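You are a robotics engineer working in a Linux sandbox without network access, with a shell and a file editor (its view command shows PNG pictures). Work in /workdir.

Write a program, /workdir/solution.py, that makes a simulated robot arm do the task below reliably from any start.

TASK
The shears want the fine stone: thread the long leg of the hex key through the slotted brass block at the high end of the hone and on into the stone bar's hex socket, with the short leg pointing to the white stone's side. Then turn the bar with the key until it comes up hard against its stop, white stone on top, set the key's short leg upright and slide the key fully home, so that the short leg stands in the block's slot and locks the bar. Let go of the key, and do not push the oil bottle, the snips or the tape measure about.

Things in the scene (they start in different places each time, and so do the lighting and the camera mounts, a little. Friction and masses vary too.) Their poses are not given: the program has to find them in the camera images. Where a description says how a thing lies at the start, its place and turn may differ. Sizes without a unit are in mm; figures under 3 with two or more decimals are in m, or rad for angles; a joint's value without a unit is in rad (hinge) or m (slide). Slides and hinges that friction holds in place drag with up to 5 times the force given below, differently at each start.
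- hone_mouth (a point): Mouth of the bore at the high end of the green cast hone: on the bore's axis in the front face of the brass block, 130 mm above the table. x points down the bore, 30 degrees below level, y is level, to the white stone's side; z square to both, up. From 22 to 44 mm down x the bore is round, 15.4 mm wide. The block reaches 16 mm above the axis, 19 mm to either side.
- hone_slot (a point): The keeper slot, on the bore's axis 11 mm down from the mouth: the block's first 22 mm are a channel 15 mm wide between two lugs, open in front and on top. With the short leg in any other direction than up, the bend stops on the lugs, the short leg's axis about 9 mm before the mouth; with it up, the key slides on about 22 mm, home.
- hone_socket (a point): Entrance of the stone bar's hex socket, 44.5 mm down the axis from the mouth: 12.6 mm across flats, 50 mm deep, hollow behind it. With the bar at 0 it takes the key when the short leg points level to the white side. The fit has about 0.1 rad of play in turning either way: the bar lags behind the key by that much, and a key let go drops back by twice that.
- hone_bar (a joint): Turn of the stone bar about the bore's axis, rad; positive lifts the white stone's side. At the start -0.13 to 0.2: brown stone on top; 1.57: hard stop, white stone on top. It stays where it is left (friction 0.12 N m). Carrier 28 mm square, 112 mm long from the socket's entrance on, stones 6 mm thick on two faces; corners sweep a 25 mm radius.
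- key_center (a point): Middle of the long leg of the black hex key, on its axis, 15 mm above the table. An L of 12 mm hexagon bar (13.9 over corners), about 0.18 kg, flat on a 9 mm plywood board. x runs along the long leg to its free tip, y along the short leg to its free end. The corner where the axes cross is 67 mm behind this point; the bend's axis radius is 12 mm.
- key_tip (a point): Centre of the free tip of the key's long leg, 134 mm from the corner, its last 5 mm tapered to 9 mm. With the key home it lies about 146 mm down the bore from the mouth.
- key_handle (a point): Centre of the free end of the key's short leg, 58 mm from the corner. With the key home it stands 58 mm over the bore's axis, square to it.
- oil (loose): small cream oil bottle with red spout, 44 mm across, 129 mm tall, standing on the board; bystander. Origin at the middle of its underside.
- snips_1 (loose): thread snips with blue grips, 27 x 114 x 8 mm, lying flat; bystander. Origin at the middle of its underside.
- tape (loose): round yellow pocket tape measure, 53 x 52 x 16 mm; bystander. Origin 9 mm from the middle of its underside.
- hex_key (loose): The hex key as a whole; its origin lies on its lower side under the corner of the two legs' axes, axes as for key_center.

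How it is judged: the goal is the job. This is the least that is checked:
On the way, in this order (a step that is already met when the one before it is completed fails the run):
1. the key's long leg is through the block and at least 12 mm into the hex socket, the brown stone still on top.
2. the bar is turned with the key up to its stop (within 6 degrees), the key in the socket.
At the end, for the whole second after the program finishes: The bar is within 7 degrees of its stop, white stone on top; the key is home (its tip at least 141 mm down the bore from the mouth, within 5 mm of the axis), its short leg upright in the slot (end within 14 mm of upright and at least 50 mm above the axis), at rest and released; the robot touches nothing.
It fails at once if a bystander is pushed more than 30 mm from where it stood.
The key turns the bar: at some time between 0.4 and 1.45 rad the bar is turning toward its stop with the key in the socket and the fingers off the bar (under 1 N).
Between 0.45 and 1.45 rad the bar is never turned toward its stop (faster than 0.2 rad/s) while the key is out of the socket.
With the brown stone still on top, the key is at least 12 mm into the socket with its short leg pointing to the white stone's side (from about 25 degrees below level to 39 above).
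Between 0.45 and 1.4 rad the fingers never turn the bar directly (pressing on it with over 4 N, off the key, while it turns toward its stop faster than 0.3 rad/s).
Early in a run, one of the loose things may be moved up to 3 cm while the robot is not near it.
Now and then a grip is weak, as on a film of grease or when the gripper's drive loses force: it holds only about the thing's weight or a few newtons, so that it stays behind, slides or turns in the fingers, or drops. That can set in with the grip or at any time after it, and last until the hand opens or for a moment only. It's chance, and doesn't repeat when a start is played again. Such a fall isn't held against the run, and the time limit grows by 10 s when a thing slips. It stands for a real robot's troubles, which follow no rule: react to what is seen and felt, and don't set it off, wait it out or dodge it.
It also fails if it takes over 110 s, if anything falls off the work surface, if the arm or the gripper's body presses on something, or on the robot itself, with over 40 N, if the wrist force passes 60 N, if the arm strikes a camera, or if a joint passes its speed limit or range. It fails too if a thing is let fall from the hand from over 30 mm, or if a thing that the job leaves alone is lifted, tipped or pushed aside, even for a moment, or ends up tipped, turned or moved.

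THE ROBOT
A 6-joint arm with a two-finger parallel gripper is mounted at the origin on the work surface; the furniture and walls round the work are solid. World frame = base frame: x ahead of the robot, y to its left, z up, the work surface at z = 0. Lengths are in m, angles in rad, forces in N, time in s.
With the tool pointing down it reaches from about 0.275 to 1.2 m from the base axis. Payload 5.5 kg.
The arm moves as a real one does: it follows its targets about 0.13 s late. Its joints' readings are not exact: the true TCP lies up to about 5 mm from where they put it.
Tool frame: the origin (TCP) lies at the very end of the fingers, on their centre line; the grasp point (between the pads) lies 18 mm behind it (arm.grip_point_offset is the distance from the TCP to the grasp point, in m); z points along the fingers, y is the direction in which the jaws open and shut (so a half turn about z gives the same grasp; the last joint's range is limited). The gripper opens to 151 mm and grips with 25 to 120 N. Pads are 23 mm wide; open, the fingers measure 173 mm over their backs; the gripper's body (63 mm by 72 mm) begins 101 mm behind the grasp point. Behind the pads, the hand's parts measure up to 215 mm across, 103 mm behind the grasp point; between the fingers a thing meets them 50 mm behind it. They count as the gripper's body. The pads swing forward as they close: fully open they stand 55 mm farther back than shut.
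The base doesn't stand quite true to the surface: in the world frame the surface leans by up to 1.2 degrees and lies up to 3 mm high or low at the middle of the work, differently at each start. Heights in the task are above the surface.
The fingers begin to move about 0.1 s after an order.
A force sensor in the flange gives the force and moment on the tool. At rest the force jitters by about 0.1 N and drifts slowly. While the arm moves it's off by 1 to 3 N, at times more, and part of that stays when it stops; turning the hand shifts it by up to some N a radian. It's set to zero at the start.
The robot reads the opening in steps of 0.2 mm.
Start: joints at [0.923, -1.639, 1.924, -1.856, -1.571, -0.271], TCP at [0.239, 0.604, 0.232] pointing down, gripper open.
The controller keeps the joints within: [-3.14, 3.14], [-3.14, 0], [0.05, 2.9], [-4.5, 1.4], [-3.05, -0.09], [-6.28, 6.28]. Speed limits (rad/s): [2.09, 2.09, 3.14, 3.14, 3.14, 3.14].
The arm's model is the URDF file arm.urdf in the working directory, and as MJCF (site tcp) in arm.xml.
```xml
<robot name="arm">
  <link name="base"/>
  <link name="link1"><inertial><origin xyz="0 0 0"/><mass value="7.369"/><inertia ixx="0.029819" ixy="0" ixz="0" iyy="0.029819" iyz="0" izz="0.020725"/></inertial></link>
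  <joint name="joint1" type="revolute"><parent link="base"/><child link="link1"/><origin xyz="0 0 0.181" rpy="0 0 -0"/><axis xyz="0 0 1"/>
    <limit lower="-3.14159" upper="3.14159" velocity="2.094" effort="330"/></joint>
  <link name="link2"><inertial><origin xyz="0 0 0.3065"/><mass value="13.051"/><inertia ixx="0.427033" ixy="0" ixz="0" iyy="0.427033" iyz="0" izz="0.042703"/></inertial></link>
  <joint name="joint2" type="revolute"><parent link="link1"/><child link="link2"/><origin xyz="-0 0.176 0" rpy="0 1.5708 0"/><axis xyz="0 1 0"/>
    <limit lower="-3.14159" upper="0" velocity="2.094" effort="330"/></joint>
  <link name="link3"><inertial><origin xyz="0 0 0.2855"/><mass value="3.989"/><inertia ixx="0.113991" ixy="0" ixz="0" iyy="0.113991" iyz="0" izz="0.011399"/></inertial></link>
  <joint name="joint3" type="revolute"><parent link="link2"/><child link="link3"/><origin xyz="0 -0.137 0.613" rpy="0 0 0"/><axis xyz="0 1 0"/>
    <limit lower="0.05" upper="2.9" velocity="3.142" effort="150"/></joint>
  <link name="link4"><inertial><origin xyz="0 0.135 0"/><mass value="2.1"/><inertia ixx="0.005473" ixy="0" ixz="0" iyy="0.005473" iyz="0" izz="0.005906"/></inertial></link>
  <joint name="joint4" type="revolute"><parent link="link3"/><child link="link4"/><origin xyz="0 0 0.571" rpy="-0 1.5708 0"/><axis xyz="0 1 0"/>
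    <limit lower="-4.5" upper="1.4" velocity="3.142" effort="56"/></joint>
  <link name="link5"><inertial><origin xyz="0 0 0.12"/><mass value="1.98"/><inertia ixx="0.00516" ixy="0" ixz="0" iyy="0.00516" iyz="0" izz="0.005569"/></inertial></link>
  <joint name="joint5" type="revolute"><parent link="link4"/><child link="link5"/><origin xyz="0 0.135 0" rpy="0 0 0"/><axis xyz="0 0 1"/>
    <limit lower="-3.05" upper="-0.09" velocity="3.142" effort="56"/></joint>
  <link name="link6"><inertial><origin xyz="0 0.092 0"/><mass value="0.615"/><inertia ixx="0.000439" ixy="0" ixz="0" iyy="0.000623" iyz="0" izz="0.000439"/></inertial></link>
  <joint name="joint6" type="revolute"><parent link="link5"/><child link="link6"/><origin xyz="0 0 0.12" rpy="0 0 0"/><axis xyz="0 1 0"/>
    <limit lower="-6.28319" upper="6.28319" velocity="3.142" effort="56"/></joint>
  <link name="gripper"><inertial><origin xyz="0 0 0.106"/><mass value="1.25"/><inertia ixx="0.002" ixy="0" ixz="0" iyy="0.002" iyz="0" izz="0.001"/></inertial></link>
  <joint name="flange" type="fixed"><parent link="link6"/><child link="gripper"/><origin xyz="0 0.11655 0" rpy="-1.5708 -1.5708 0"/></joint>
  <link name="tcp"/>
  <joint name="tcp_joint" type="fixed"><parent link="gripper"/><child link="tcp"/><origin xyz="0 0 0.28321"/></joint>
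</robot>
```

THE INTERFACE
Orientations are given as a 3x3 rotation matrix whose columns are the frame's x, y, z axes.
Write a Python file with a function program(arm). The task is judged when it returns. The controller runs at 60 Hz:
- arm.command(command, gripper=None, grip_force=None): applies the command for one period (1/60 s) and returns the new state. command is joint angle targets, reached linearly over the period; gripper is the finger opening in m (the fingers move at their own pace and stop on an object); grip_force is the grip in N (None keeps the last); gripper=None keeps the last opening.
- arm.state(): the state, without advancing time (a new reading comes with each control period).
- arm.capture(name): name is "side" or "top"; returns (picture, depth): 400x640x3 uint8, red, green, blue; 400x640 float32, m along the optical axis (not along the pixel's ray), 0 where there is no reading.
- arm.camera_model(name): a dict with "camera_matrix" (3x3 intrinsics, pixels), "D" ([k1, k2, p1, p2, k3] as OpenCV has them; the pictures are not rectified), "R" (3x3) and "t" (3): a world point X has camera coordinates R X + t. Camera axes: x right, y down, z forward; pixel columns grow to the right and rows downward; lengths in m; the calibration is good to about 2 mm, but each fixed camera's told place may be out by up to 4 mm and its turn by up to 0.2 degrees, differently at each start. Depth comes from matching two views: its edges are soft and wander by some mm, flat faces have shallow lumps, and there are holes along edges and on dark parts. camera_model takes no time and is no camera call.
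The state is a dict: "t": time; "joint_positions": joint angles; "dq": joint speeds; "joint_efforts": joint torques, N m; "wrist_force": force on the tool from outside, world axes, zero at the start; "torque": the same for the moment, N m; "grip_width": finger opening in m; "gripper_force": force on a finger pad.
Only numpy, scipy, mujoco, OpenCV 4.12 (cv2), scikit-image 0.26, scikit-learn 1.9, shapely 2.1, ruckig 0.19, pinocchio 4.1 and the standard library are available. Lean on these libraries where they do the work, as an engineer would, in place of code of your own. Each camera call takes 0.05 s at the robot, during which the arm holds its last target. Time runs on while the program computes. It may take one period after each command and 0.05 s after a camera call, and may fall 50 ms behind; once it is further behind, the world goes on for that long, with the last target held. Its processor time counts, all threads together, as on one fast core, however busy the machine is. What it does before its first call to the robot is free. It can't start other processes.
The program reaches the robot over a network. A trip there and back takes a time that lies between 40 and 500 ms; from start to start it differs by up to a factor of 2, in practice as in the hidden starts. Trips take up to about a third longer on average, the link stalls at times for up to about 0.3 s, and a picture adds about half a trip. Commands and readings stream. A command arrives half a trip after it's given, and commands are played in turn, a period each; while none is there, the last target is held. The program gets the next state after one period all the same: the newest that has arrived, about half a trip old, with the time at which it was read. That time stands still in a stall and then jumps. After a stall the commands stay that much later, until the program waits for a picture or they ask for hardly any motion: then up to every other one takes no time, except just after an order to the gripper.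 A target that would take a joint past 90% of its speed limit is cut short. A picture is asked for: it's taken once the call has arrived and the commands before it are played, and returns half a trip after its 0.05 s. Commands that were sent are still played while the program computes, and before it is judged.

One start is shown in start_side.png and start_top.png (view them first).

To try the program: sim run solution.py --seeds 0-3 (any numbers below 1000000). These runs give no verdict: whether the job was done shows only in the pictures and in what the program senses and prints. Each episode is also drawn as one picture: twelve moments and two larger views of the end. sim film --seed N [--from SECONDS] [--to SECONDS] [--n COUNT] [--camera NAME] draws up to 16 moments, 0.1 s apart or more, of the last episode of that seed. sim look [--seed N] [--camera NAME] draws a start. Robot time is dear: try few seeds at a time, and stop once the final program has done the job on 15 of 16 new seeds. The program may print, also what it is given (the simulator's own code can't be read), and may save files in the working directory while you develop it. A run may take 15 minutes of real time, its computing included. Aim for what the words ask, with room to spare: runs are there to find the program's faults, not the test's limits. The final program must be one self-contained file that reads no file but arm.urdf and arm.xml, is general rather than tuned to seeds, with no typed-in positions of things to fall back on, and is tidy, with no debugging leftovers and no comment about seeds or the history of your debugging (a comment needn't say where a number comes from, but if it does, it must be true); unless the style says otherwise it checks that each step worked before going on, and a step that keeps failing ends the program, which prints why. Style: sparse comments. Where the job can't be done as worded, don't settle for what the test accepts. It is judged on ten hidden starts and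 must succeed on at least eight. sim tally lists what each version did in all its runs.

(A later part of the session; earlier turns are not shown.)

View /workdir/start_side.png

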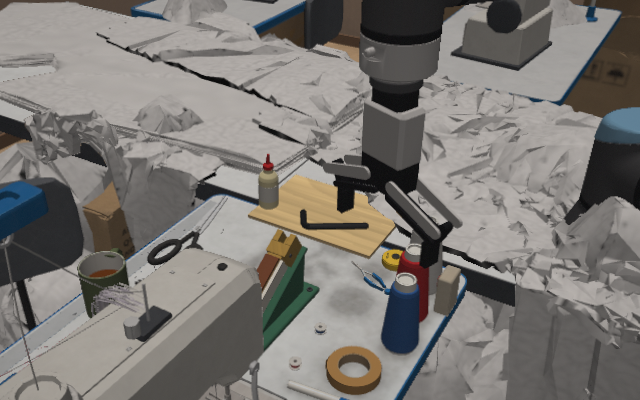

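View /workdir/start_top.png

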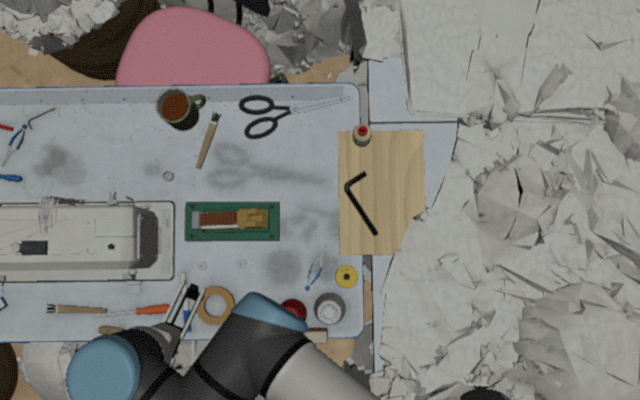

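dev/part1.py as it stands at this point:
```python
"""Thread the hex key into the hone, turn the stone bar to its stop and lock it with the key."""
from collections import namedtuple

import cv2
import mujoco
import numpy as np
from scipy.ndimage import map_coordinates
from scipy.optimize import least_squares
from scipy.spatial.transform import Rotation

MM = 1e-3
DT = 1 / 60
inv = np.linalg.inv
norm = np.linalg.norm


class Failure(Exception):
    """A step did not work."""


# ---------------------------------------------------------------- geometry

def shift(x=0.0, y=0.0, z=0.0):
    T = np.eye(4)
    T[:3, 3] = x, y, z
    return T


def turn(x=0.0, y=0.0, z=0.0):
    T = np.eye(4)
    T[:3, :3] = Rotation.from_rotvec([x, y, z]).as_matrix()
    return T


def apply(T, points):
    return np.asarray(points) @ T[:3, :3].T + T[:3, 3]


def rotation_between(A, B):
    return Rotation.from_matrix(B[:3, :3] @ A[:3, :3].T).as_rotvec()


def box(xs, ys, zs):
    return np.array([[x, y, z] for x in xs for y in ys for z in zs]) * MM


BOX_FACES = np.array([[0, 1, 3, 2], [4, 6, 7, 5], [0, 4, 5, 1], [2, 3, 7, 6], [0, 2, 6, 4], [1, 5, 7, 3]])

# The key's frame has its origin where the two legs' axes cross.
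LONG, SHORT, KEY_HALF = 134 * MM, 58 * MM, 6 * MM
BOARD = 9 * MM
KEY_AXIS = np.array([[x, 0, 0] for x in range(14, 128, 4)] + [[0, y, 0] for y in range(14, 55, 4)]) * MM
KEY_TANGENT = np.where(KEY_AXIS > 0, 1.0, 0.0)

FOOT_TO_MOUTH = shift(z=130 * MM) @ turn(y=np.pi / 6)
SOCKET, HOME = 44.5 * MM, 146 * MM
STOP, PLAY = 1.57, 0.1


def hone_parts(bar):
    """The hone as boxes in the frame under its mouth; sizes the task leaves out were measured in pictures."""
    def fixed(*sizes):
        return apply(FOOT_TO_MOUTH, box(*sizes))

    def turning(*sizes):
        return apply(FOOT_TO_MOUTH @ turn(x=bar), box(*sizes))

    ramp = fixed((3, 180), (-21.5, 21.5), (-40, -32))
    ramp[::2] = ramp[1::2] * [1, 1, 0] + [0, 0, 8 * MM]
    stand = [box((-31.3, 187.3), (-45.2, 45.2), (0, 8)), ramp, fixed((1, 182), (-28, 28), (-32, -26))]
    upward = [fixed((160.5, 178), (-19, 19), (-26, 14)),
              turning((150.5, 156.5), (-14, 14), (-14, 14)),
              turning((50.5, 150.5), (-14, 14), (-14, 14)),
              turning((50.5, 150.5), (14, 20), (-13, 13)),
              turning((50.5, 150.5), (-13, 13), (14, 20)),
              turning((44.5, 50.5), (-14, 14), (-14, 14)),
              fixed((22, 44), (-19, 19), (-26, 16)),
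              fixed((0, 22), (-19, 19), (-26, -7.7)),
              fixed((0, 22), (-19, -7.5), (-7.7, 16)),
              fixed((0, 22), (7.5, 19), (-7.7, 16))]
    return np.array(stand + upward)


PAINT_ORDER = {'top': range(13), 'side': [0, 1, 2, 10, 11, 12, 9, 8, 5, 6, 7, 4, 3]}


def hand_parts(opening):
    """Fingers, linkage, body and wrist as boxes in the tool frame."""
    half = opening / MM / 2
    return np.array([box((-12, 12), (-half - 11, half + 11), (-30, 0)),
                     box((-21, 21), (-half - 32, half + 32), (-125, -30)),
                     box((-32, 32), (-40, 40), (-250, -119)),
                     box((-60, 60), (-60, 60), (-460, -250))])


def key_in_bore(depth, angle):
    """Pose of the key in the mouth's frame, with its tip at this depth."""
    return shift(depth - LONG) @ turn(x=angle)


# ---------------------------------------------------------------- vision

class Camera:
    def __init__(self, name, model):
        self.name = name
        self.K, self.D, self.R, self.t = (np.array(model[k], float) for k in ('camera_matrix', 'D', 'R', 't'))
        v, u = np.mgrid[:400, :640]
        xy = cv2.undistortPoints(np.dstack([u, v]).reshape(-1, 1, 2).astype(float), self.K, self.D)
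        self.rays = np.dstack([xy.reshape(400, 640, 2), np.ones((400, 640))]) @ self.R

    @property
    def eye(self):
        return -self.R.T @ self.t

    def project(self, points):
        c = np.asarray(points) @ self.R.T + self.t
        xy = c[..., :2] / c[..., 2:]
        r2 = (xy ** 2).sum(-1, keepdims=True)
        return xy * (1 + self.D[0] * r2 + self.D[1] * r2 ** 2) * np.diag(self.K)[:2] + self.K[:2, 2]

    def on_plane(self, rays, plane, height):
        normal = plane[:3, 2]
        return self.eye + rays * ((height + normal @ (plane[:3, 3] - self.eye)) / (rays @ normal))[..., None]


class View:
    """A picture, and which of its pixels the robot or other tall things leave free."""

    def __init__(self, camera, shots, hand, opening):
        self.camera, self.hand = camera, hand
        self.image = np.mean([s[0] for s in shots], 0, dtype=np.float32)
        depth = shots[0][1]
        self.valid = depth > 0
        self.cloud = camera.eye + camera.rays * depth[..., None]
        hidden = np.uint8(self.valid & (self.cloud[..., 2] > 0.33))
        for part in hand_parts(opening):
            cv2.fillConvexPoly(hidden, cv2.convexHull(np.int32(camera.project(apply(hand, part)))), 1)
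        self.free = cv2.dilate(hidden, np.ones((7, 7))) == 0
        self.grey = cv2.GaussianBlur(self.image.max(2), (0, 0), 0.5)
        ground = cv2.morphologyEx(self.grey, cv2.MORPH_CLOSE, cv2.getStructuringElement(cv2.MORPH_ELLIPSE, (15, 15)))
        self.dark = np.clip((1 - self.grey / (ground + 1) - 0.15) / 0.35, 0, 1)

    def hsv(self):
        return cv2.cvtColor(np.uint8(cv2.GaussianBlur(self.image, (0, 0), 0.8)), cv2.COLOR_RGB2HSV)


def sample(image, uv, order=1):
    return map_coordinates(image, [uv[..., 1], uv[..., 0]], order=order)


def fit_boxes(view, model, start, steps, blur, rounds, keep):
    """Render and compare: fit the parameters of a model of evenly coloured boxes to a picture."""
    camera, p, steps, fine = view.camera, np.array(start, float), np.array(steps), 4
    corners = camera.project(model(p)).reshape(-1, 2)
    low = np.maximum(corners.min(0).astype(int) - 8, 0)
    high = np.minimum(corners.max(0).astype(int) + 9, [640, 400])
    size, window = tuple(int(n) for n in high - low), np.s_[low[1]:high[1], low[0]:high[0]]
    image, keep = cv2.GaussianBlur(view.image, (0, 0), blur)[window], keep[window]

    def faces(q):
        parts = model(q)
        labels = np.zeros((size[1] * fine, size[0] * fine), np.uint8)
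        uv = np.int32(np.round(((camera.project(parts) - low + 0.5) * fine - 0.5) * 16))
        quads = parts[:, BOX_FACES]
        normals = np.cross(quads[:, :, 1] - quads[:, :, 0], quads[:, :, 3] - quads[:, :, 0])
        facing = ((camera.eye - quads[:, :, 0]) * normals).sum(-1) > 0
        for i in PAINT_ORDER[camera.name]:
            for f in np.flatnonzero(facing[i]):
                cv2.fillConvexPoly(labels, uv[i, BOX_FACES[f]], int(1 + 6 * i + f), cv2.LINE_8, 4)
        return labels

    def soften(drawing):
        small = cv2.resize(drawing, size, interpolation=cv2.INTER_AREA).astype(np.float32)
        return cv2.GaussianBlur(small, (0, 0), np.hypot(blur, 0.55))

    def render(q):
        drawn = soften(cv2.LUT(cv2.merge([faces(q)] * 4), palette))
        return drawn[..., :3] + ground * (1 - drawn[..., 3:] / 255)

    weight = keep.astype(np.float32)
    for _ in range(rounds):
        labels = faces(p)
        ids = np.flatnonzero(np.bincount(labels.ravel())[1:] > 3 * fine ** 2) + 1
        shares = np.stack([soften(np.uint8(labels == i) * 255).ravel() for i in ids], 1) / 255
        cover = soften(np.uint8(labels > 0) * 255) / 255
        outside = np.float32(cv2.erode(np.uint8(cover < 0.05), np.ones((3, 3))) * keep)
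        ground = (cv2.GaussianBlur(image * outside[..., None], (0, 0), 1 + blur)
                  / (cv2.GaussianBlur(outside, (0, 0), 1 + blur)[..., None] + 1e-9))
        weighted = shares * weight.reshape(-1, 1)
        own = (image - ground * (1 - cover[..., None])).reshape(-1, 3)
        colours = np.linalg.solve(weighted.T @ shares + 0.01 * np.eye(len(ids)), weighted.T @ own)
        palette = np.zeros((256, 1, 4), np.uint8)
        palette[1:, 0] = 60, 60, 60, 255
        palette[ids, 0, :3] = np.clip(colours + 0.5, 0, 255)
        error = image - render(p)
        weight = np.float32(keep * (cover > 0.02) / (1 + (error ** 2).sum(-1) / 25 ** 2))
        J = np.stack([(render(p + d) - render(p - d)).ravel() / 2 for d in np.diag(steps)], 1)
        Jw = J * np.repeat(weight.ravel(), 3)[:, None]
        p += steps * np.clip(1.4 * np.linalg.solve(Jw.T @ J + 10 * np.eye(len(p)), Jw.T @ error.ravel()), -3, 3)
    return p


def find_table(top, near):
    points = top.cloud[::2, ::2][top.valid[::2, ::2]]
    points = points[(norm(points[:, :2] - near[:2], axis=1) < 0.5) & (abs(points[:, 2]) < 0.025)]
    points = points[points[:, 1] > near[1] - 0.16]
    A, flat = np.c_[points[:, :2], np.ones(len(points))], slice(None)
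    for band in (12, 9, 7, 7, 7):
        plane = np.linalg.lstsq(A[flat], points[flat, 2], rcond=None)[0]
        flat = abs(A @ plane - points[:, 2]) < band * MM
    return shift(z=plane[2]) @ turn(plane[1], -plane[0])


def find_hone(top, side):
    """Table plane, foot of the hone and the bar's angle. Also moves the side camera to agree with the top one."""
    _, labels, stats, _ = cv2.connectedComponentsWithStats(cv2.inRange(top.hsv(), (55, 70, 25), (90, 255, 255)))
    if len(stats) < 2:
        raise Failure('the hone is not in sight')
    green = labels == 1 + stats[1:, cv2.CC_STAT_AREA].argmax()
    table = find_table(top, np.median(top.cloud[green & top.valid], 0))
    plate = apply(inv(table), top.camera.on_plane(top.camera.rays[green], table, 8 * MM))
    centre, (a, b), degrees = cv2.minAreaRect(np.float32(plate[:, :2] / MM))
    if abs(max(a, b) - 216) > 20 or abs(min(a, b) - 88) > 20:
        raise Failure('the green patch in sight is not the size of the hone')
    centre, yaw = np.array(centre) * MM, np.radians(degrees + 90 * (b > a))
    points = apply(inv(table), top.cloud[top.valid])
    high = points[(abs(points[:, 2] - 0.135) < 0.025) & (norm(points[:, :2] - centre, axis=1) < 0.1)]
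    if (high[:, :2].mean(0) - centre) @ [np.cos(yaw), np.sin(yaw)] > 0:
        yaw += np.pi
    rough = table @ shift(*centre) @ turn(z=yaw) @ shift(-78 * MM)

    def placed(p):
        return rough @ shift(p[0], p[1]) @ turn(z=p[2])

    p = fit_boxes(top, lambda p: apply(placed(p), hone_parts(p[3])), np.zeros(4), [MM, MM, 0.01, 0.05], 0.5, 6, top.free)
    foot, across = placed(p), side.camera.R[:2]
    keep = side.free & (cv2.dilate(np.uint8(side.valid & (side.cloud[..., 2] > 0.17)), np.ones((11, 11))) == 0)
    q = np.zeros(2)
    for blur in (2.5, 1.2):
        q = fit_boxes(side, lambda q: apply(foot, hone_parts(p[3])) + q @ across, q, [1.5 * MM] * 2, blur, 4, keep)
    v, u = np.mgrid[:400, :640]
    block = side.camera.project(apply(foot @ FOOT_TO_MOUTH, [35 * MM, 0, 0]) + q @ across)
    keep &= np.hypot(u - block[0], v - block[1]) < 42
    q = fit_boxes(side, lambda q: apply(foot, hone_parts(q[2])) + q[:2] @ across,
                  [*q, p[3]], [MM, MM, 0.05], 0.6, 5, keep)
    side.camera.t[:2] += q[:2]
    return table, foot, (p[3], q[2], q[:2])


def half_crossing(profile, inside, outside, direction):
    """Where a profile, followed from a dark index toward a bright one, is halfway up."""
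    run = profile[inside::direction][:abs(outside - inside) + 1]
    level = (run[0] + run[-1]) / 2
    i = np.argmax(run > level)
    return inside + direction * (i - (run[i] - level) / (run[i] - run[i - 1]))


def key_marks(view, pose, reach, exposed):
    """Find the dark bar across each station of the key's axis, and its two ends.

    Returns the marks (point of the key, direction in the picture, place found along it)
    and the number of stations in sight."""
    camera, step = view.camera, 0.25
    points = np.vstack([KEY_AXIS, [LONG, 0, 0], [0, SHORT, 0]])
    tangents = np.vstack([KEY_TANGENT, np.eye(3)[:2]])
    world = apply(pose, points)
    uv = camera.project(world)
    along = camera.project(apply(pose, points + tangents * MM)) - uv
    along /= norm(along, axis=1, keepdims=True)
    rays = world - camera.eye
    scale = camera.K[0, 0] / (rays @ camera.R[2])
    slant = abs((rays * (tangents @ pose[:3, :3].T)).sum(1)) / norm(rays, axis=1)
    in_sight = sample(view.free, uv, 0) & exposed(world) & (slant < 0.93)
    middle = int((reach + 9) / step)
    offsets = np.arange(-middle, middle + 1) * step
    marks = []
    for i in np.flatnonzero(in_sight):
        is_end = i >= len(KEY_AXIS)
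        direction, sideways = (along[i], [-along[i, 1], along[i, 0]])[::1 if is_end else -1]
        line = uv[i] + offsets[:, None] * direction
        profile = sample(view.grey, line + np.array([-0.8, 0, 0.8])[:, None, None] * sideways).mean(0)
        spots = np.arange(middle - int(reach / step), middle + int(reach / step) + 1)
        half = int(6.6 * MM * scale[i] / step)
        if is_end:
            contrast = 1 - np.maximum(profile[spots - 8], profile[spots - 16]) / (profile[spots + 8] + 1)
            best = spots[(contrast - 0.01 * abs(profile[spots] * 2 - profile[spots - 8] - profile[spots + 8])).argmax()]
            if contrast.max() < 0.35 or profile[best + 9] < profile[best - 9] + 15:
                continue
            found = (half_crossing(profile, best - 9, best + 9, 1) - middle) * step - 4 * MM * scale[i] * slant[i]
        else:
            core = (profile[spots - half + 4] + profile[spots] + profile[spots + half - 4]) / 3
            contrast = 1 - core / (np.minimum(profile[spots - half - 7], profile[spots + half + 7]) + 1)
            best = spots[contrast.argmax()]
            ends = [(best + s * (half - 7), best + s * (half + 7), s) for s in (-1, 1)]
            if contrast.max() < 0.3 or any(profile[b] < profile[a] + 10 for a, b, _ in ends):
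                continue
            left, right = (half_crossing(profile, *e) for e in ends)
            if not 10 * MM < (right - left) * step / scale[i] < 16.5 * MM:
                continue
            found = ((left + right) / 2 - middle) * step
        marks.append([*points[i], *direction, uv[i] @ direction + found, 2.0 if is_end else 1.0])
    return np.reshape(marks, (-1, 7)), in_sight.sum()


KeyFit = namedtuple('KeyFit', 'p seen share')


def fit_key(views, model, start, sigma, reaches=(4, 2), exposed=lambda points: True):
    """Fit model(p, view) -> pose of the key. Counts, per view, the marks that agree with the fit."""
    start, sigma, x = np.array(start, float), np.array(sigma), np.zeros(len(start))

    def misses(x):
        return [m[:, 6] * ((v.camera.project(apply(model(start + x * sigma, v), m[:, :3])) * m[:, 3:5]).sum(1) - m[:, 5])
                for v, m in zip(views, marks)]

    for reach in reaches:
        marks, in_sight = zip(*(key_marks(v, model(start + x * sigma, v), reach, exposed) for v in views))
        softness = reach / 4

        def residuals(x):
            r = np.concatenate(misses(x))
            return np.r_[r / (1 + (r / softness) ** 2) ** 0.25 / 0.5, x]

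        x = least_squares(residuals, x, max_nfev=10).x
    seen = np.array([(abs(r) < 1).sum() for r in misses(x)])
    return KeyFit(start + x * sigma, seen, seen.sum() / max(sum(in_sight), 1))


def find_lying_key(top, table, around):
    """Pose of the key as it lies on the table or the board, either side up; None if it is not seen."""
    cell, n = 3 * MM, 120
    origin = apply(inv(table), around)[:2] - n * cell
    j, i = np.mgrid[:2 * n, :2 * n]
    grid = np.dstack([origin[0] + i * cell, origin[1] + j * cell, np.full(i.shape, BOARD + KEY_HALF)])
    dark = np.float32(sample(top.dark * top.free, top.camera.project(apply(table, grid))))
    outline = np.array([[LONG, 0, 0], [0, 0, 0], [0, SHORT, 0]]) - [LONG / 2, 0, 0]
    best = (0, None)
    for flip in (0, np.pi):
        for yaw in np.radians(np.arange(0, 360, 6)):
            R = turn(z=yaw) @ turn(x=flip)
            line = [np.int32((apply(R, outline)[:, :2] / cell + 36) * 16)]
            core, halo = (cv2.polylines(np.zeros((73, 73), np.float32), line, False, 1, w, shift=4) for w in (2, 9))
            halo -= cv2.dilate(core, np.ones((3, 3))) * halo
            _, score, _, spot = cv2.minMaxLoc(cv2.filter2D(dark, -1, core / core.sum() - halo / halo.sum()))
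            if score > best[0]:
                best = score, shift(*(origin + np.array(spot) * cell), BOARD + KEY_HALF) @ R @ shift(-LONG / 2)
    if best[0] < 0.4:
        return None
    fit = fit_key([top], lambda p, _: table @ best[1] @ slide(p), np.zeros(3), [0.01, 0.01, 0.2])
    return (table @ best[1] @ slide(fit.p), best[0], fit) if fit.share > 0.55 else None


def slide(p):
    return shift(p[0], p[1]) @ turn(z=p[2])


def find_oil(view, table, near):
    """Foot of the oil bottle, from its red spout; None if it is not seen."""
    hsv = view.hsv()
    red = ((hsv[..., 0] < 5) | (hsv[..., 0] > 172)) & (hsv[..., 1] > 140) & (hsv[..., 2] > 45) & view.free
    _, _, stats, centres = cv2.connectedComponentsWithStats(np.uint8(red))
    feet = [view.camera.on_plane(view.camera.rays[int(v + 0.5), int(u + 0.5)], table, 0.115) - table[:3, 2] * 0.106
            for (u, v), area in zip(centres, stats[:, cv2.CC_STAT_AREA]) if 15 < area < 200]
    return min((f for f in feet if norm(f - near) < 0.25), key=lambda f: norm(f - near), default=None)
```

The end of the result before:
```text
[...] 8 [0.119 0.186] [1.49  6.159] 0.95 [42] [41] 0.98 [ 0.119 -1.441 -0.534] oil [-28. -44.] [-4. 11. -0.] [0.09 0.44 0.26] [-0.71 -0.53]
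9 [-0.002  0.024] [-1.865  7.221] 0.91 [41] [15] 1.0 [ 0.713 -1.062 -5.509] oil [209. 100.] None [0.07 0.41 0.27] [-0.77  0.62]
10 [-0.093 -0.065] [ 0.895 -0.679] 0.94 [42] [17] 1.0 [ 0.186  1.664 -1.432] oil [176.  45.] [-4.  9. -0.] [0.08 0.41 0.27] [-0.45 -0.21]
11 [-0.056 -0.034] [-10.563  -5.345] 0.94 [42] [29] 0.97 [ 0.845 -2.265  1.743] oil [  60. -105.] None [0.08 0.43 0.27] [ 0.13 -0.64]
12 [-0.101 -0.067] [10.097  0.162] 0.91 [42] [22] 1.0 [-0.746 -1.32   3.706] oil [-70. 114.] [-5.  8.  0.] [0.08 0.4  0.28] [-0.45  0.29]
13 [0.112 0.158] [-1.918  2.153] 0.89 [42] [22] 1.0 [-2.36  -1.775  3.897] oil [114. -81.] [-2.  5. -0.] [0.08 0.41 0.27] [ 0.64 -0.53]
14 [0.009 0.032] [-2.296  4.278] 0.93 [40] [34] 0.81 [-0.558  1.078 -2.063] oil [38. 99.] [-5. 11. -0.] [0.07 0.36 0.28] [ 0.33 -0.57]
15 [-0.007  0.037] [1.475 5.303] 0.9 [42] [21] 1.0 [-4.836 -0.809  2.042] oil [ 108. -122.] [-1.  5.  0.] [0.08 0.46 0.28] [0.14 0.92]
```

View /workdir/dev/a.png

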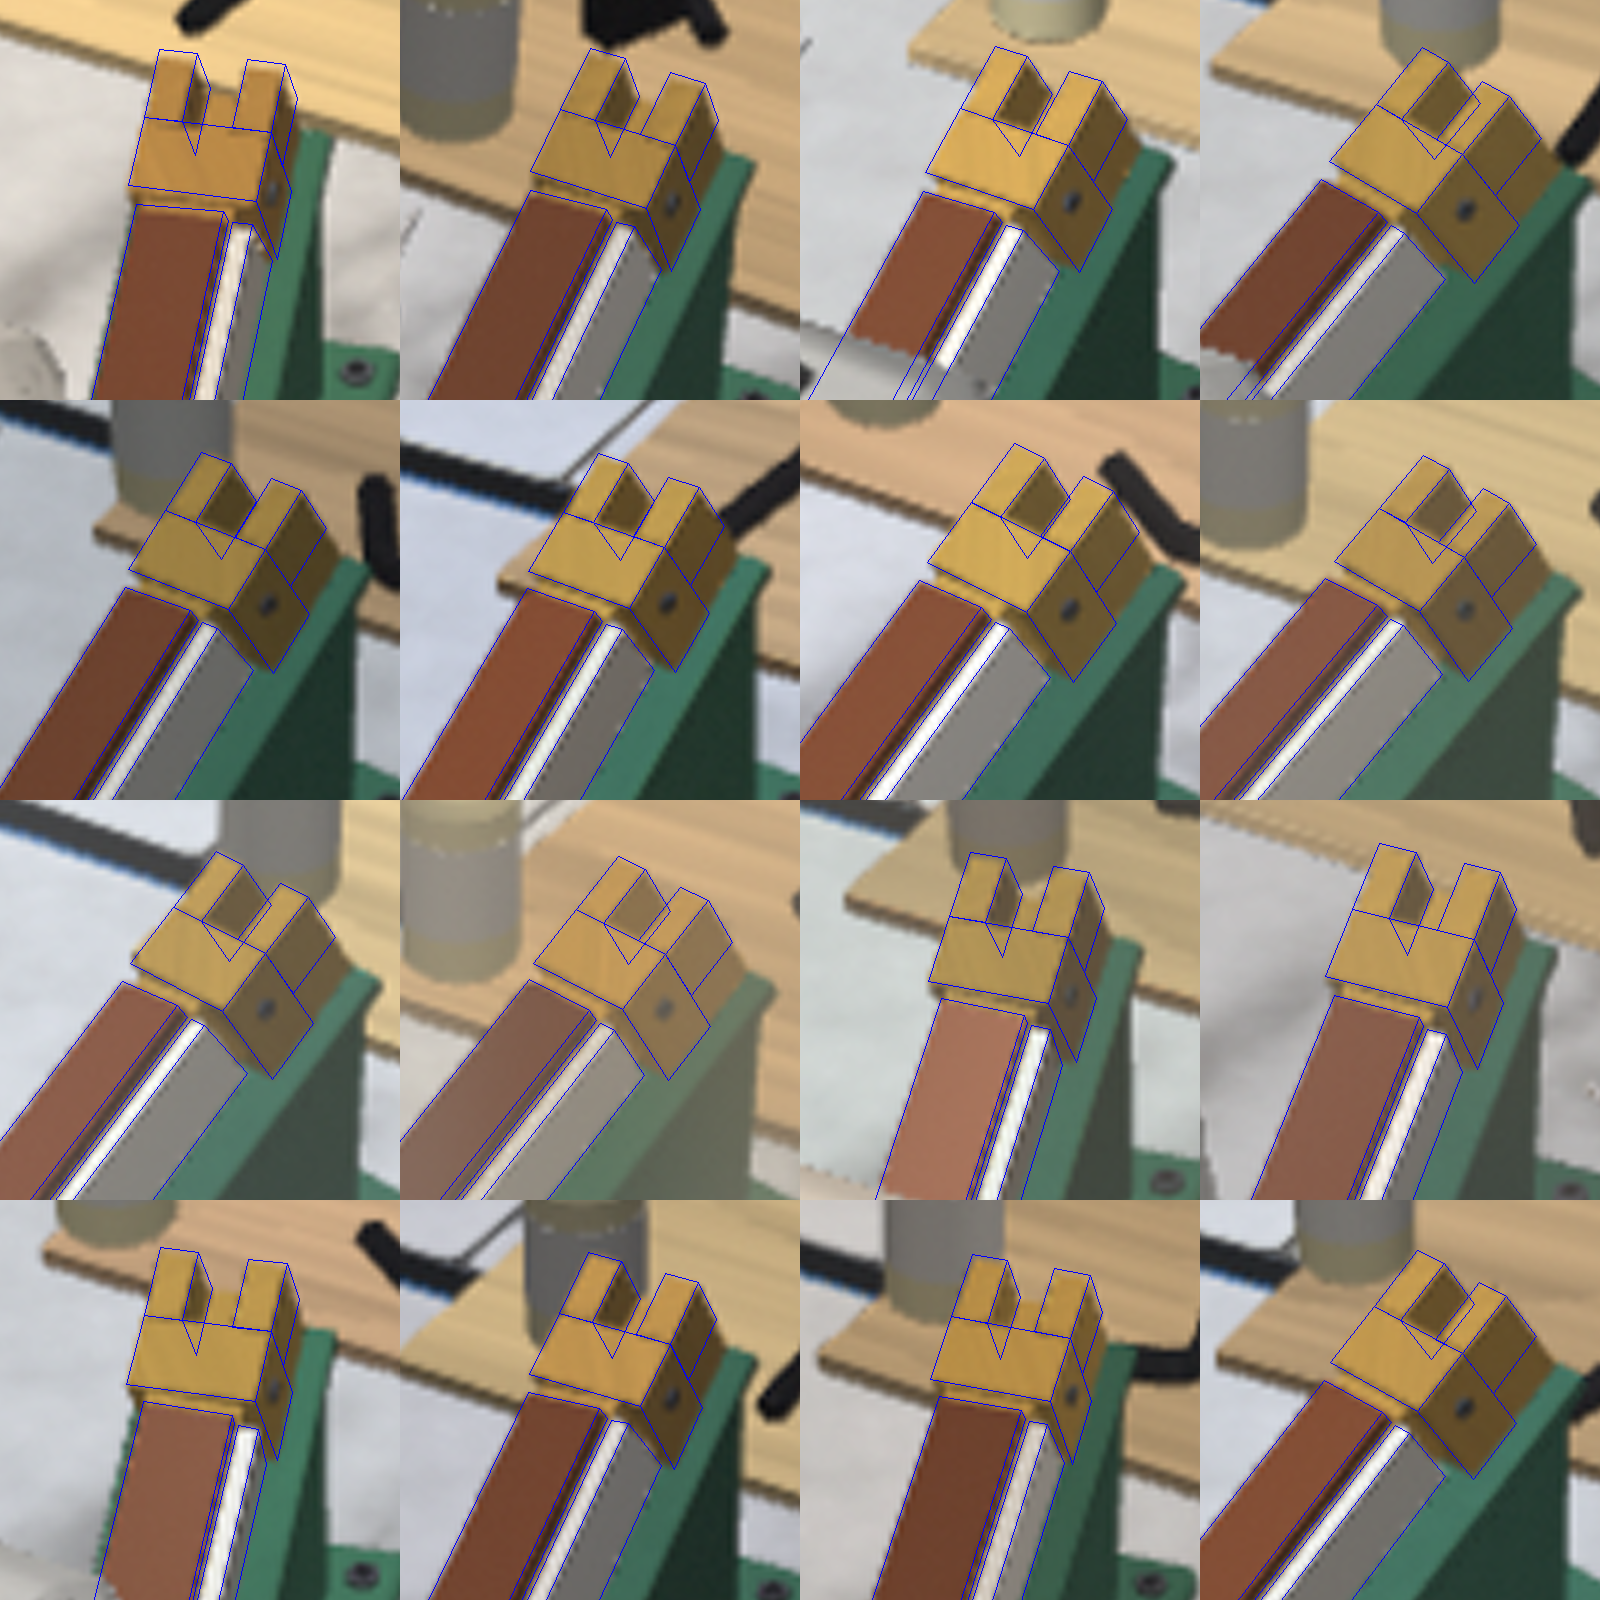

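```bash
cd /workdir; sed -i 's/return table, foot, (p\[3\], q\[2\], q\[:2\])/return table, foot, (p[3] + q[2]) \/ 2/; s/return (table @ best\[1\] @ slide(fit.p), best\[0\], fit) if/return table @ best[1] @ slide(fit.p) if/' dev/part1.py
cat > dev/part2.py <<'E'

# ---------------------------------------------------------------- robot

STIFFNESS = 45 / MM


def pad_setback(opening):
    """How far the finger ends stand behind the TCP at this opening."""
    return 0.0793 - np.sqrt(0.0793 ** 2 - (opening / 2) ** 2)


class Robot:
    def __init__(self, arm):
        self.arm = arm
        self.model = mujoco.MjModel.from_xml_path('arm.xml')
        self.data = mujoco.MjData(self.model)
        self.cameras = {name: Camera(name, arm.camera_model(name)) for name in ('top', 'side')}
        self.state = arm.state()
        self.q = np.array(self.state['joint_positions'])
        self.target = self.actual = self.forward(self.q)
        self.opening = self.grip_force = None
        self.zero_force, self.zero_torque = np.zeros(3), np.zeros(3)

    def forward(self, q):
        self.data.qpos[:] = q
        mujoco.mj_kinematics(self.model, self.data)
        T = shift(*self.data.site_xpos[0])
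        T[:3, :3] = self.data.site_xmat[0].reshape(3, 3)
        return T

    def inverse(self, T, q):
        q, J = q.copy(), np.zeros((6, 6))
        for _ in range(40):
            now = self.forward(q)
            error = np.r_[T[:3, 3] - now[:3, 3], rotation_between(now, T)]
            if norm(error) < 1e-5:
                return q
            mujoco.mj_comPos(self.model, self.data)
            mujoco.mj_jacSite(self.model, self.data, J[:3], J[3:], 0)
            change = np.linalg.solve(J.T @ J + 1e-6 * np.eye(6), J.T @ error)
            q += change / max(1, abs(change).max() / 0.3)
        raise Failure('a pose is out of reach')

    @property
    def force(self):
        return self.state['wrist_force'] - self.zero_force

    @property
    def torque(self):
        return self.state['torque'] - self.zero_torque

    @property
    def width(self):
        return self.state['grip_width']

    def step(self, T):
        self.q, self.target = self.inverse(T, self.q), T
        self.state = self.arm.command(self.q, gripper=self.opening, grip_force=self.grip_force)
        self.actual = self.forward(self.state['joint_positions'])

    def wait(self, seconds):
        for _ in range(round(seconds / DT)):
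            self.step(self.target)

    def settle(self):
        for _ in range(90):
            self.step(self.target)
            if norm(self.actual[:3, 3] - self.target[:3, 3]) < 0.3 * MM and abs(self.state['dq']).max() < 0.005:
                break

    def tare(self):
        self.settle()
        readings = []
        for _ in range(8):
            self.step(self.target)
            readings.append([self.state['wrist_force'], self.state['torque']])
        self.zero_force, self.zero_torque = np.mean(readings, 0)

    def jaws(self, opening, force=None):
        """Open or close, and wait until the fingers have come to rest."""
        self.opening, self.grip_force = opening, force
        widths, since = [], self.state['t']
        while self.state['t'] < since + 2.5:
            self.step(self.target)
            widths.append((self.state['t'], self.width))
            recent = [w for t, w in widths if t > self.state['t'] - 0.15]
            if self.state['t'] > since + 0.65 and len(recent) > 3 and np.ptp(recent) < 0.3 * MM:
                break

    def move(self, *goals, speed=0.35):
        """Free move through the goals; each leg starts while the one before is still slowing down."""
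        start, legs, q, before, begin = self.target, [], self.q, self.target, 0.0
        for goal in goals:
            way, spin, q_before = goal[:3, 3] - before[:3, 3], rotation_between(before, goal), q
            for part in (1 / 3, 2 / 3, 1):
                q = self.inverse(self.advance(before, way * part, spin * part), q)
            if (q < self.model.jnt_range[:, 0] + 0.05).any() or (q > self.model.jnt_range[:, 1] - 0.05).any():
                raise Failure('a pose is beyond the joint limits')
            length = max(0.25 + 1.3 * norm(way) / speed, 0.2 + (abs(q - q_before) / [0.7, 0.7, 1, 1, 1, 1.15]).max())
            legs.append((begin, length, way, spin))
            before, begin = goal, begin + length - min(0.2 * length, 0.15)
        for t in np.arange(0, legs[-1][0] + legs[-1][1] + DT, DT):
            T = start
            for begin, length, way, spin in legs:
                u = np.clip((t - begin) / length, 0, 1)
                u = u ** 3 * (10 - 15 * u + 6 * u * u)
                T = self.advance(T, way * u, spin * u)
            self.step(T)

    @staticmethod
    def advance(T, way, spin):
        moved = turn(*spin) @ T
        moved[:3, 3] = T[:3, 3] + way
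        return moved

    def push(self, direction, distance, limit, lead=lambda s: 0.8 * MM, yielding=0.0):
        """Advance until the force against the motion reaches the limit; returns the way made and whether it did.

        The target never leads the measured position by more than lead(way), which bounds the force
        whatever the delay. Sideways the hand gives way to the force, at `yielding` m/s per N."""
        start, s, aside, since = self.target, 0.0, np.zeros(3), self.state['t']
        while self.state['t'] < since + 4 + distance / (1.5 * MM):
            made = (self.actual[:3, 3] - start[:3, 3]) @ direction
            against = -self.force @ direction
            if against > limit or norm(self.force) > limit + 20:
                self.step(shift(*(aside + direction * (made - 0.3 * MM))) @ start)
                return made, True
            if s >= distance:
                return s, False
            sideways = self.force + against * direction
            aside += sideways * max(0, 1 - 1.5 / (norm(sideways) + 1e-9)) * yielding * DT
            ahead = made + lead(made) + max(against, 0) / STIFFNESS
            s = min(max(s, min(s + lead(made) / 0.25 * DT, ahead)), distance)
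            self.step(shift(*(aside + direction * s)) @ start)
        return made, True

    def look(self, name, count=1):
        self.settle()
        shots = [self.arm.capture(name) for _ in range(count)]
        return View(self.cameras[name], shots, self.actual, self.width)


# ---------------------------------------------------------------- the job

TRAVEL_HEIGHT = 0.175
FINGER_GAP = 0.7 * MM
TURN_DEPTH = 104 * MM
GIVE = 0.07 * MM


def leg_grip(along, flip):
    """Tool in the key's frame, holding the long leg from above."""
    return shift(along, 0, FINGER_GAP - KEY_HALF) @ turn(x=np.pi) @ turn(z=flip)


def crank_grip(flip):
    """Tool in the key's frame, on two flats of the short leg and leaning so that it stays steep through the turn."""
    return (shift(y=45 * MM) @ turn(y=-np.pi / 6) @ turn(x=np.radians(-40)) @ turn(z=np.pi / 2)
            @ turn(x=np.pi) @ turn(z=flip) @ shift(z=12 * MM))


def back(T, distance):
    return T @ shift(z=-distance)


class Job:
    def __init__(self, arm):
        self.robot = Robot(arm)
        self.offset = np.zeros(3)
        top, side = self.robot.look('top', 2), self.robot.look('side')
        self.table, self.foot, self.bar = find_hone(top, side)
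        self.mouth = self.foot @ FOOT_TO_MOUTH
        self.up = self.table[:3, 2]
        print('bar', self.bar)

    def real(self, T):
        """From where the cameras put a pose to where the joints do."""
        return shift(*self.offset) @ T

    def raised(self, T, height):
        return shift(*self.up * (height - apply(inv(self.real(self.table)), T[:3, 3])[2])) @ T

    def wrist_angle(self, T, q):
        return self.robot.inverse(T, q)[5]

    def choose_grip(self, key, oil):
        """Place on the long leg and opening that keep the hand clear of the oil bottle."""
        def clearance(along, opening):
            if oil is None:
                return 1.0
            x, y, _ = apply(inv(key), oil)
            return np.hypot(max(abs(x - along) - 21 * MM, 0), max(abs(y) - opening / 2 - 30 * MM, 0)) - 22 * MM

        options = [(along * MM, opening * MM) for along in range(24, 53, 2) for opening in (30, 34, 40)]
        best = max(options, key=lambda o: min(clearance(*o), 14 * MM) - 0.1 * abs(o[0] - 42 * MM) + 0.3 * o[1])
        print('grip', best, clearance(*best))
        return best

    def pick(self):
        robot = self.robot
        top = robot.look('top')
        key = find_lying_key(top, self.table, self.foot[:3, 3])
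        if key is None:
            raise Failure('the key is not in sight')
        along, opening = self.choose_grip(key, find_oil(top, self.table, key[:3, 3]))
        flip = min((0, np.pi), key=lambda f: norm(rotation_between(robot.target, key @ leg_grip(along, f))))
        self.grip = leg_grip(along, flip)
        robot.opening = opening
        goal = self.real(key @ self.grip)
        robot.move(self.raised(goal, TRAVEL_HEIGHT))
        robot.look('side')
        robot.move(back(goal, 30 * MM), back(goal, 8 * MM - pad_setback(opening)), speed=0.2)
        robot.tare()
        made, touched = robot.push(-self.up, 20 * MM, 2.5, lambda s: 0.7 * MM)
        if not touched:
            raise Failure('no board under the key')
        board = robot.actual[:3, 3] + self.up * (pad_setback(robot.width) + robot.force @ self.up / STIFFNESS * 0.3)
        self.offset += self.up * ((board - goal[:3, 3]) @ self.up + FINGER_GAP)
        print('touch', made, self.offset)
        goal = self.real(key @ self.grip)
        for _ in range(12):
            robot.step(goal)
        robot.jaws(0.0, 60)
        print('width', robot.width, robot.state['gripper_force'], robot.force)
        robot.move(self.raised(goal, TRAVEL_HEIGHT), speed=0.25)

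    def holding(self, depth, angle):
        return self.real(self.mouth @ key_in_bore(depth, angle) @ self.grip)

    def measure_grip(self, views):
        """Fit the robot's offset from the cameras, and the key's place in the fingers."""
        centre = shift(self.grip[0, 3])

        def in_hand(p):
            return inv(self.grip) @ centre @ shift(*p[3:6]) @ turn(*p[6:]) @ inv(centre)

        def model(p, view):
            return shift(*-p[:3]) @ view.hand @ in_hand(p)

        sigma = np.r_[np.array([5, 5, 2, 4, 0.2, 1]) * MM, 0.05, 0.05, 0.005]
        fit = fit_key(views, model, np.r_[self.offset, np.zeros(6)], sigma, (7, 4, 2))
        print('fit', fit.p * 1e3, fit.seen, fit.share)
        return fit, inv(in_hand(fit.p))

    def thread(self):
        robot = self.robot
        tilted = self.holding(-14 * MM, -0.4)
        robot.move(self.raised(tilted, 0.215), tilted)
        views = [robot.look('top', 2), robot.look('side')]
        self.measure_grip(views)
        robot.move(self.holding(-14 * MM, self.bar))
        views.append(robot.look('side'))
        fit, self.grip = self.measure_grip(views)
        self.offset = fit.p[:3]
        robot.move(self.holding(-4 * MM, self.bar))
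        robot.tare()
        robot.look('side')
        print(robot.push(self.mouth[:3, 0], 72 * MM, 12, lambda s: 1.2 * MM, GIVE), robot.state['t'])
        robot.look('side')
        key = inv(self.real(self.mouth)) @ robot.actual @ inv(self.grip)
        print('tip', apply(key, [LONG, 0, 0]))
        self.offset += self.mouth[:3, 1:3] @ apply(key, [LONG - 30 * MM, 0, 0])[1:]
        robot.jaws(0.034)
        robot.move(back(robot.target, 0.06))

    def find_key_in_bore(self):
        views = [self.robot.look('top'), self.robot.look('side')]

        def exposed(points):
            p = apply(inv(self.mouth), points)
            return (p[..., 0] < -3 * MM) | (np.hypot(p[..., 1], p[..., 2]) > 24 * MM)

        depths, angles = np.arange(20, 150, 2) * MM, np.arange(-1.8, 1.85, 0.08)
        turned = np.array([apply(key_in_bore(0, a), KEY_AXIS) for a in angles])
        points = apply(self.mouth, turned + depths[:, None, None, None] * [1, 0, 0])
        score = 0
        for view in views:
            uv = view.camera.project(points)
            score += ((sample(view.dark, uv) - 0.45) * sample(view.free, uv, 0) * exposed(points)).sum(-1)
        i, j = np.unravel_index(score.argmax(), score.shape)
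        fit = fit_key(views, lambda p, _: self.mouth @ shift(0, *p[2:]) @ key_in_bore(*p[:2]),
                      [depths[i], angles[j], 0, 0], [5 * MM, 0.2, 0.5 * MM, 0.5 * MM], (3, 2), exposed)
        print('bore', score.max(), depths[i], angles[j], fit)
        return fit.p[:2]

    def stand_by(self):
        robot = self.robot
        flip = min((0, np.pi), key=lambda f: norm(rotation_between(robot.target, self.mouth @ crank_grip(f))))
        self.grip = crank_grip(flip)
        robot.move(back(self.holding(80 * MM, 0), 0.08))

    def swing(self, angle, goal, rate, stop=None):
        """Turn the held key about the bore, giving way to forces; with `stop`, until the torque rises by that much."""
        robot, axis = self.robot, self.mouth[:3, 0]
        local = turn(x=-angle) @ inv(self.real(self.mouth)) @ robot.target
        torques = []
        while angle != goal:
            angle += np.clip(goal - angle, -rate * DT, rate * DT)
            force = robot.force
            self.offset += force * max(0, 1 - 4 / (norm(force) + 1e-9)) * GIVE * DT
            robot.step(self.real(self.mouth) @ turn(x=angle) @ local)
            flange = apply(robot.actual, [0, 0, -0.283]) - self.real(self.mouth)[:3, 3]
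            torques.append(-(robot.torque + np.cross(flange, force)) @ axis)
            if len(torques) % 15 == 0: print(round(angle, 3), np.mean(torques[-6:]).round(2), force.round(1), (self.offset*1e3).round(1), robot.width)
            if stop and len(torques) > 20 and np.mean(torques[-6:]) - np.median(torques) > stop:
                break
        return angle

    def crank(self, depth, angle):
        robot, axis = self.robot, self.mouth[:3, 0]
        goal = self.holding(depth, angle)
        robot.move(back(goal, 0.05), goal, speed=0.15)
        robot.tare()
        robot.jaws(0.0, 50)
        print('width', robot.width, robot.force)
        sign = np.sign(TURN_DEPTH - depth)
        print(robot.push(axis * sign, abs(TURN_DEPTH - depth), 15, lambda s: 4 * MM, GIVE))
        angle = self.swing(angle, 1.5, 0.3)
        angle = self.swing(angle, 1.85, 0.07, 0.8)
        print('stop', angle, robot.state['t'])
        angle = self.swing(angle, STOP, 0.2)
        print(robot.push(axis, HOME + 4 * MM - TURN_DEPTH, 12, lambda s: 1.2 * MM, GIVE), robot.state['t'])
        robot.jaws(0.034)
        robot.move(back(robot.target, 0.07))

    def run(self):
        self.pick()
        self.thread()
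        self.stand_by()
        self.crank(*self.find_key_in_bore())
        self.stand_by()
        self.find_key_in_bore()


def program(arm):
    cv2.setNumThreads(1)
    try:
        Job(arm).run()
    except Failure as failure:
        print('Stopped:', failure)
E
cat > dev/wrap.py <<'E'

import pickle as _pk, os as _os, time as _time
np.set_printoptions(suppress=True, linewidth=200, precision=3)
_program = program
class _Rec:
    def __init__(s, arm):
        s.a = arm; s.buf = []
        m = {n: arm.camera_model(n) for n in ('top', 'side')}
        s.name = '/workdir/dev/logs/%06d.pkl' % (abs(m['top']['t'][0]) * 1e6)
        s.f = open(s.name, 'wb', buffering=0); _pk.dump(('m', m), s.f); print(s.name)
    def state(s): return s.a.state()
    def camera_model(s, n): return s.a.camera_model(n)
    def capture(s, n):
        r = s.a.capture(n); _pk.dump(('c', n, r, s.a.state()), s.f); return r
    def command(s, q, gripper=None, grip_force=None):
        r = s.a.command(q, gripper=gripper, grip_force=grip_force); _pk.dump(('s', q, gripper, r), s.f); return r
def program(arm):
    _program(_Rec(arm))
E
mkdir -p dev/logs; cat > mk.sh <<'E'
cat dev/part1.py dev/part2.py > solution.py; cat solution.py dev/wrap.py > dbg.py
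E
sh mk.sh; sim run dbg.py --seeds 2
```

```text
seed 2: ran (69.55 s, 1.19 s of it while the program computed)
  peaks (forces smoothed over 0.04 s; joint_speed as a share of its limit): {'wrist_N': 29.67, 'joint_speed': 0.65}
  printed:
    /workdir/dev/logs/350757.pkl
    bar 0.0791183797974129
    grip (0.042, 0.04) 0.05692073153648237
    touch 0.013470076608644917 [ 0.     0.    -0.005]
    width 0.007099 61.65035137378936 [-10.548  -2.611  22.688]
    fit [-2.437  0.84  -4.689 -0.298 -0.003 -0.059  1.239 -9.759 -0.395] [ 1 12] 0.3939393939393939
    fit [-1.825 -5.345 -3.372  5.709 -0.003 -0.2   32.246 30.549 -1.008] [ 0 11 14] 0.4166666666666667
    (0.07200000000000001, False) 41.1167
    tip [0.068 0.001 0.001]
    bore 27.97565 0.042 -0.5199999999999989 KeyFit(p=array([ 0.04 , -0.412,  0.002, -0.001]), seen=array([23, 13]), share=np.float64(0.6206896551724138))
    width 0.007099 [-0.126  0.529  0.16 ]
    (np.float64(0.007898800438179136), True)
    -0.337 0.54 [ 0.2 -1.   3. ] [-2.7 -5.2 -2.7] 0.007099
    -0.262 0.72 [ 2.6  6.5 -0.2] [-2.7 -5.1 -2.7] 0.007099
    -0.187 0.55 [1.  3.8 1.3] [-2.7 -5.1 -2.7] 0.007099
    -0.112 0.66 [0.2 2.2 1.4] [-2.7 -5.1 -2.7] 0.007099
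    -0.037 0.64 [-0.2  1.   2. ] [-2.7 -5.1 -2.7] 0.007099
    0.038 0.73 [-0.7  0.6  2.2] [-2.7 -5.1 -2.7] 0.007099
    0.113 0.93 [-1.5  0.5  2.7] [-2.7 -5.1 -2.7] 0.007099
    0.188 1.0 [-1.5  0.3  3.2] [-2.7 -5.1 -2.7] 0.007099
    0.263 1.16 [-2.1  0.6  3.6] [-2.7 -5.1 -2.7] 0.007099
    0.338 1.21 [-0.9  0.8  4.5] [-2.7 -5.1 -2.7] 0.007099
    0.413 1.48 [-2.2  0.6  4.6] [-2.7 -5.1 -2.7] 0.007099
    0.488 1.69 [-2.2  1.5  4.9] [-2.7 -5.1 -2.7] 0.007099
    0.563 1.94 [-2.   1.1  5.3] [-2.7 -5.1 -2.7] 0.007099
    0.638 1.85 [-1.2  1.3  4.9] [-2.7 -5.1 -2.6] 0.007099
    0.713 2.18 [-2.   1.8  5.6] [-2.7 -5.1 -2.6] 0.007099
    0.788 2.29 [-1.6  2.4  4.2] [-2.7 -5.  -2.6] 0.007099
    0.863 2.31 [-0.6  2.5  3.5] [-2.7 -5.  -2.6] 0.007099
    0.938 2.7 [-0.8  2.6  2.7] [-2.7 -5.  -2.6] 0.007099
    1.013 2.97 [-0.2  1.7  2.1] [-2.7 -5.  -2.6] 0.007099
    1.088 3.25 [0.2 1.3 1.6] [-2.7 -5.  -2.6] 0.007099
    1.163 3.53 [0.3 2.2 1.6] [-2.7 -5.  -2.6] 0.007099
    1.238 3.67 [0.4 1.3 1.8] [-2.7 -5.  -2.6] 0.007099
    1.313 3.89 [0.4 1.6 2.6] [-2.7 -5.  -2.6] 0.007099
    1.388 3.9 [0.7 1.6 2.2] [-2.7 -5.  -2.6] 0.007099
    1.463 4.17 [0.8 2.2 3.1] [-2.7 -5.  -2.6] 0.007099
    1.518 4.44 [0.1 2.6 1.7] [-2.7 -5.  -2.6] 0.007099
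    1.535 4.32 [0.6 2.4 2.1] [-2.7 -5.  -2.6] 0.007099
    1.553 4.48 [0.5 2.1 1.7] [-2.7 -5.  -2.6] 0.007099
    1.57 4.4 [0.7 1.6 1.5] [-2.7 -5.  -2.6] 0.007099
    1.588 4.51 [0.5 1.9 1.3] [-2.7 -5.  -2.6] 0.007099
    1.605 4.61 [0.4 1.9 1.7] [-2.7 -5.  -2.6] 0.007099
    1.623 4.68 [0.7 2.  1.7] [-2.7 -5.  -2.6] 0.007099
    1.64 4.78 [0.6 1.6 1.7] [-2.7 -5.  -2.6] 0.007099
    1.658 4.84 [0.5 2.2 1.4] [-2.7 -5.  -2.6] 0.007099
    1.675 4.83 [1.1 1.6 1.5] [-2.7 -5.  -2.6] 0.007099
    1.693 4.93 [1.1 1.8 1.7] [-2.7 -5.  -2.6] 0.007099
    1.71 4.97 [0.9 1.9 1.8] [-2.7 -5.  -2.6] 0.007099
    1.728 4.91 [1.3 2.  1.4] [-2.7 -5.  -2.6] 0.007099
    1.745 4.97 [1.3 1.6 1.6] [-2.7 -5.  -2.6] 0.007099
    1.763 5.0 [1.  1.5 2. ] [-2.7 -5.  -2.6] 0.007099
    1.78 5.06 [1.7 1.9 1.9] [-2.7 -5.  -2.6] 0.007099
    1.798 5.14 [1.4 1.6 2.1] [-2.7 -5.  -2.6] 0.007099
    1.815 5.18 [1.8 1.7 1.9] [-2.7 -5.  -2.6] 0.007099
    1.833 5.16 [1.7 1.7 1.4] [-2.7 -5.  -2.6] 0.007099
    1.85 5.22 [1.5 1.6 1.4] [-2.7 -5.  -2.6] 0.007099
    stop 1.85 60.975
    1.8 5.2 [2.3 1.5 1.4] [-2.7 -5.  -2.6] 0.007099
    1.75 5.02 [2.5 1.2 2.6] [-2.7 -5.  -2.6] 0.007099
    1.7 4.81 [2.5 2.1 2.3] [-2.7 -5.  -2.6] 0.007099
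    1.65 4.8 [2.3 1.9 2.2] [-2.7 -5.  -2.6] 0.007099
    1.6 4.66 [2.3 2.4 2.2] [-2.7 -5.  -2.6] 0.007099
    (np.float64(0.004058363951109807), True) 64.025
    bore 32.820442 0.042 1.4000000000000028 KeyFit(p=array([ 0.048,  1.449,  0.002, -0.001]), seen=array([29, 23]), share=np.float64(0.8666666666666667))
seed 2 drawn, picture: /workdir/pics/film_19_2.png
1 run
```

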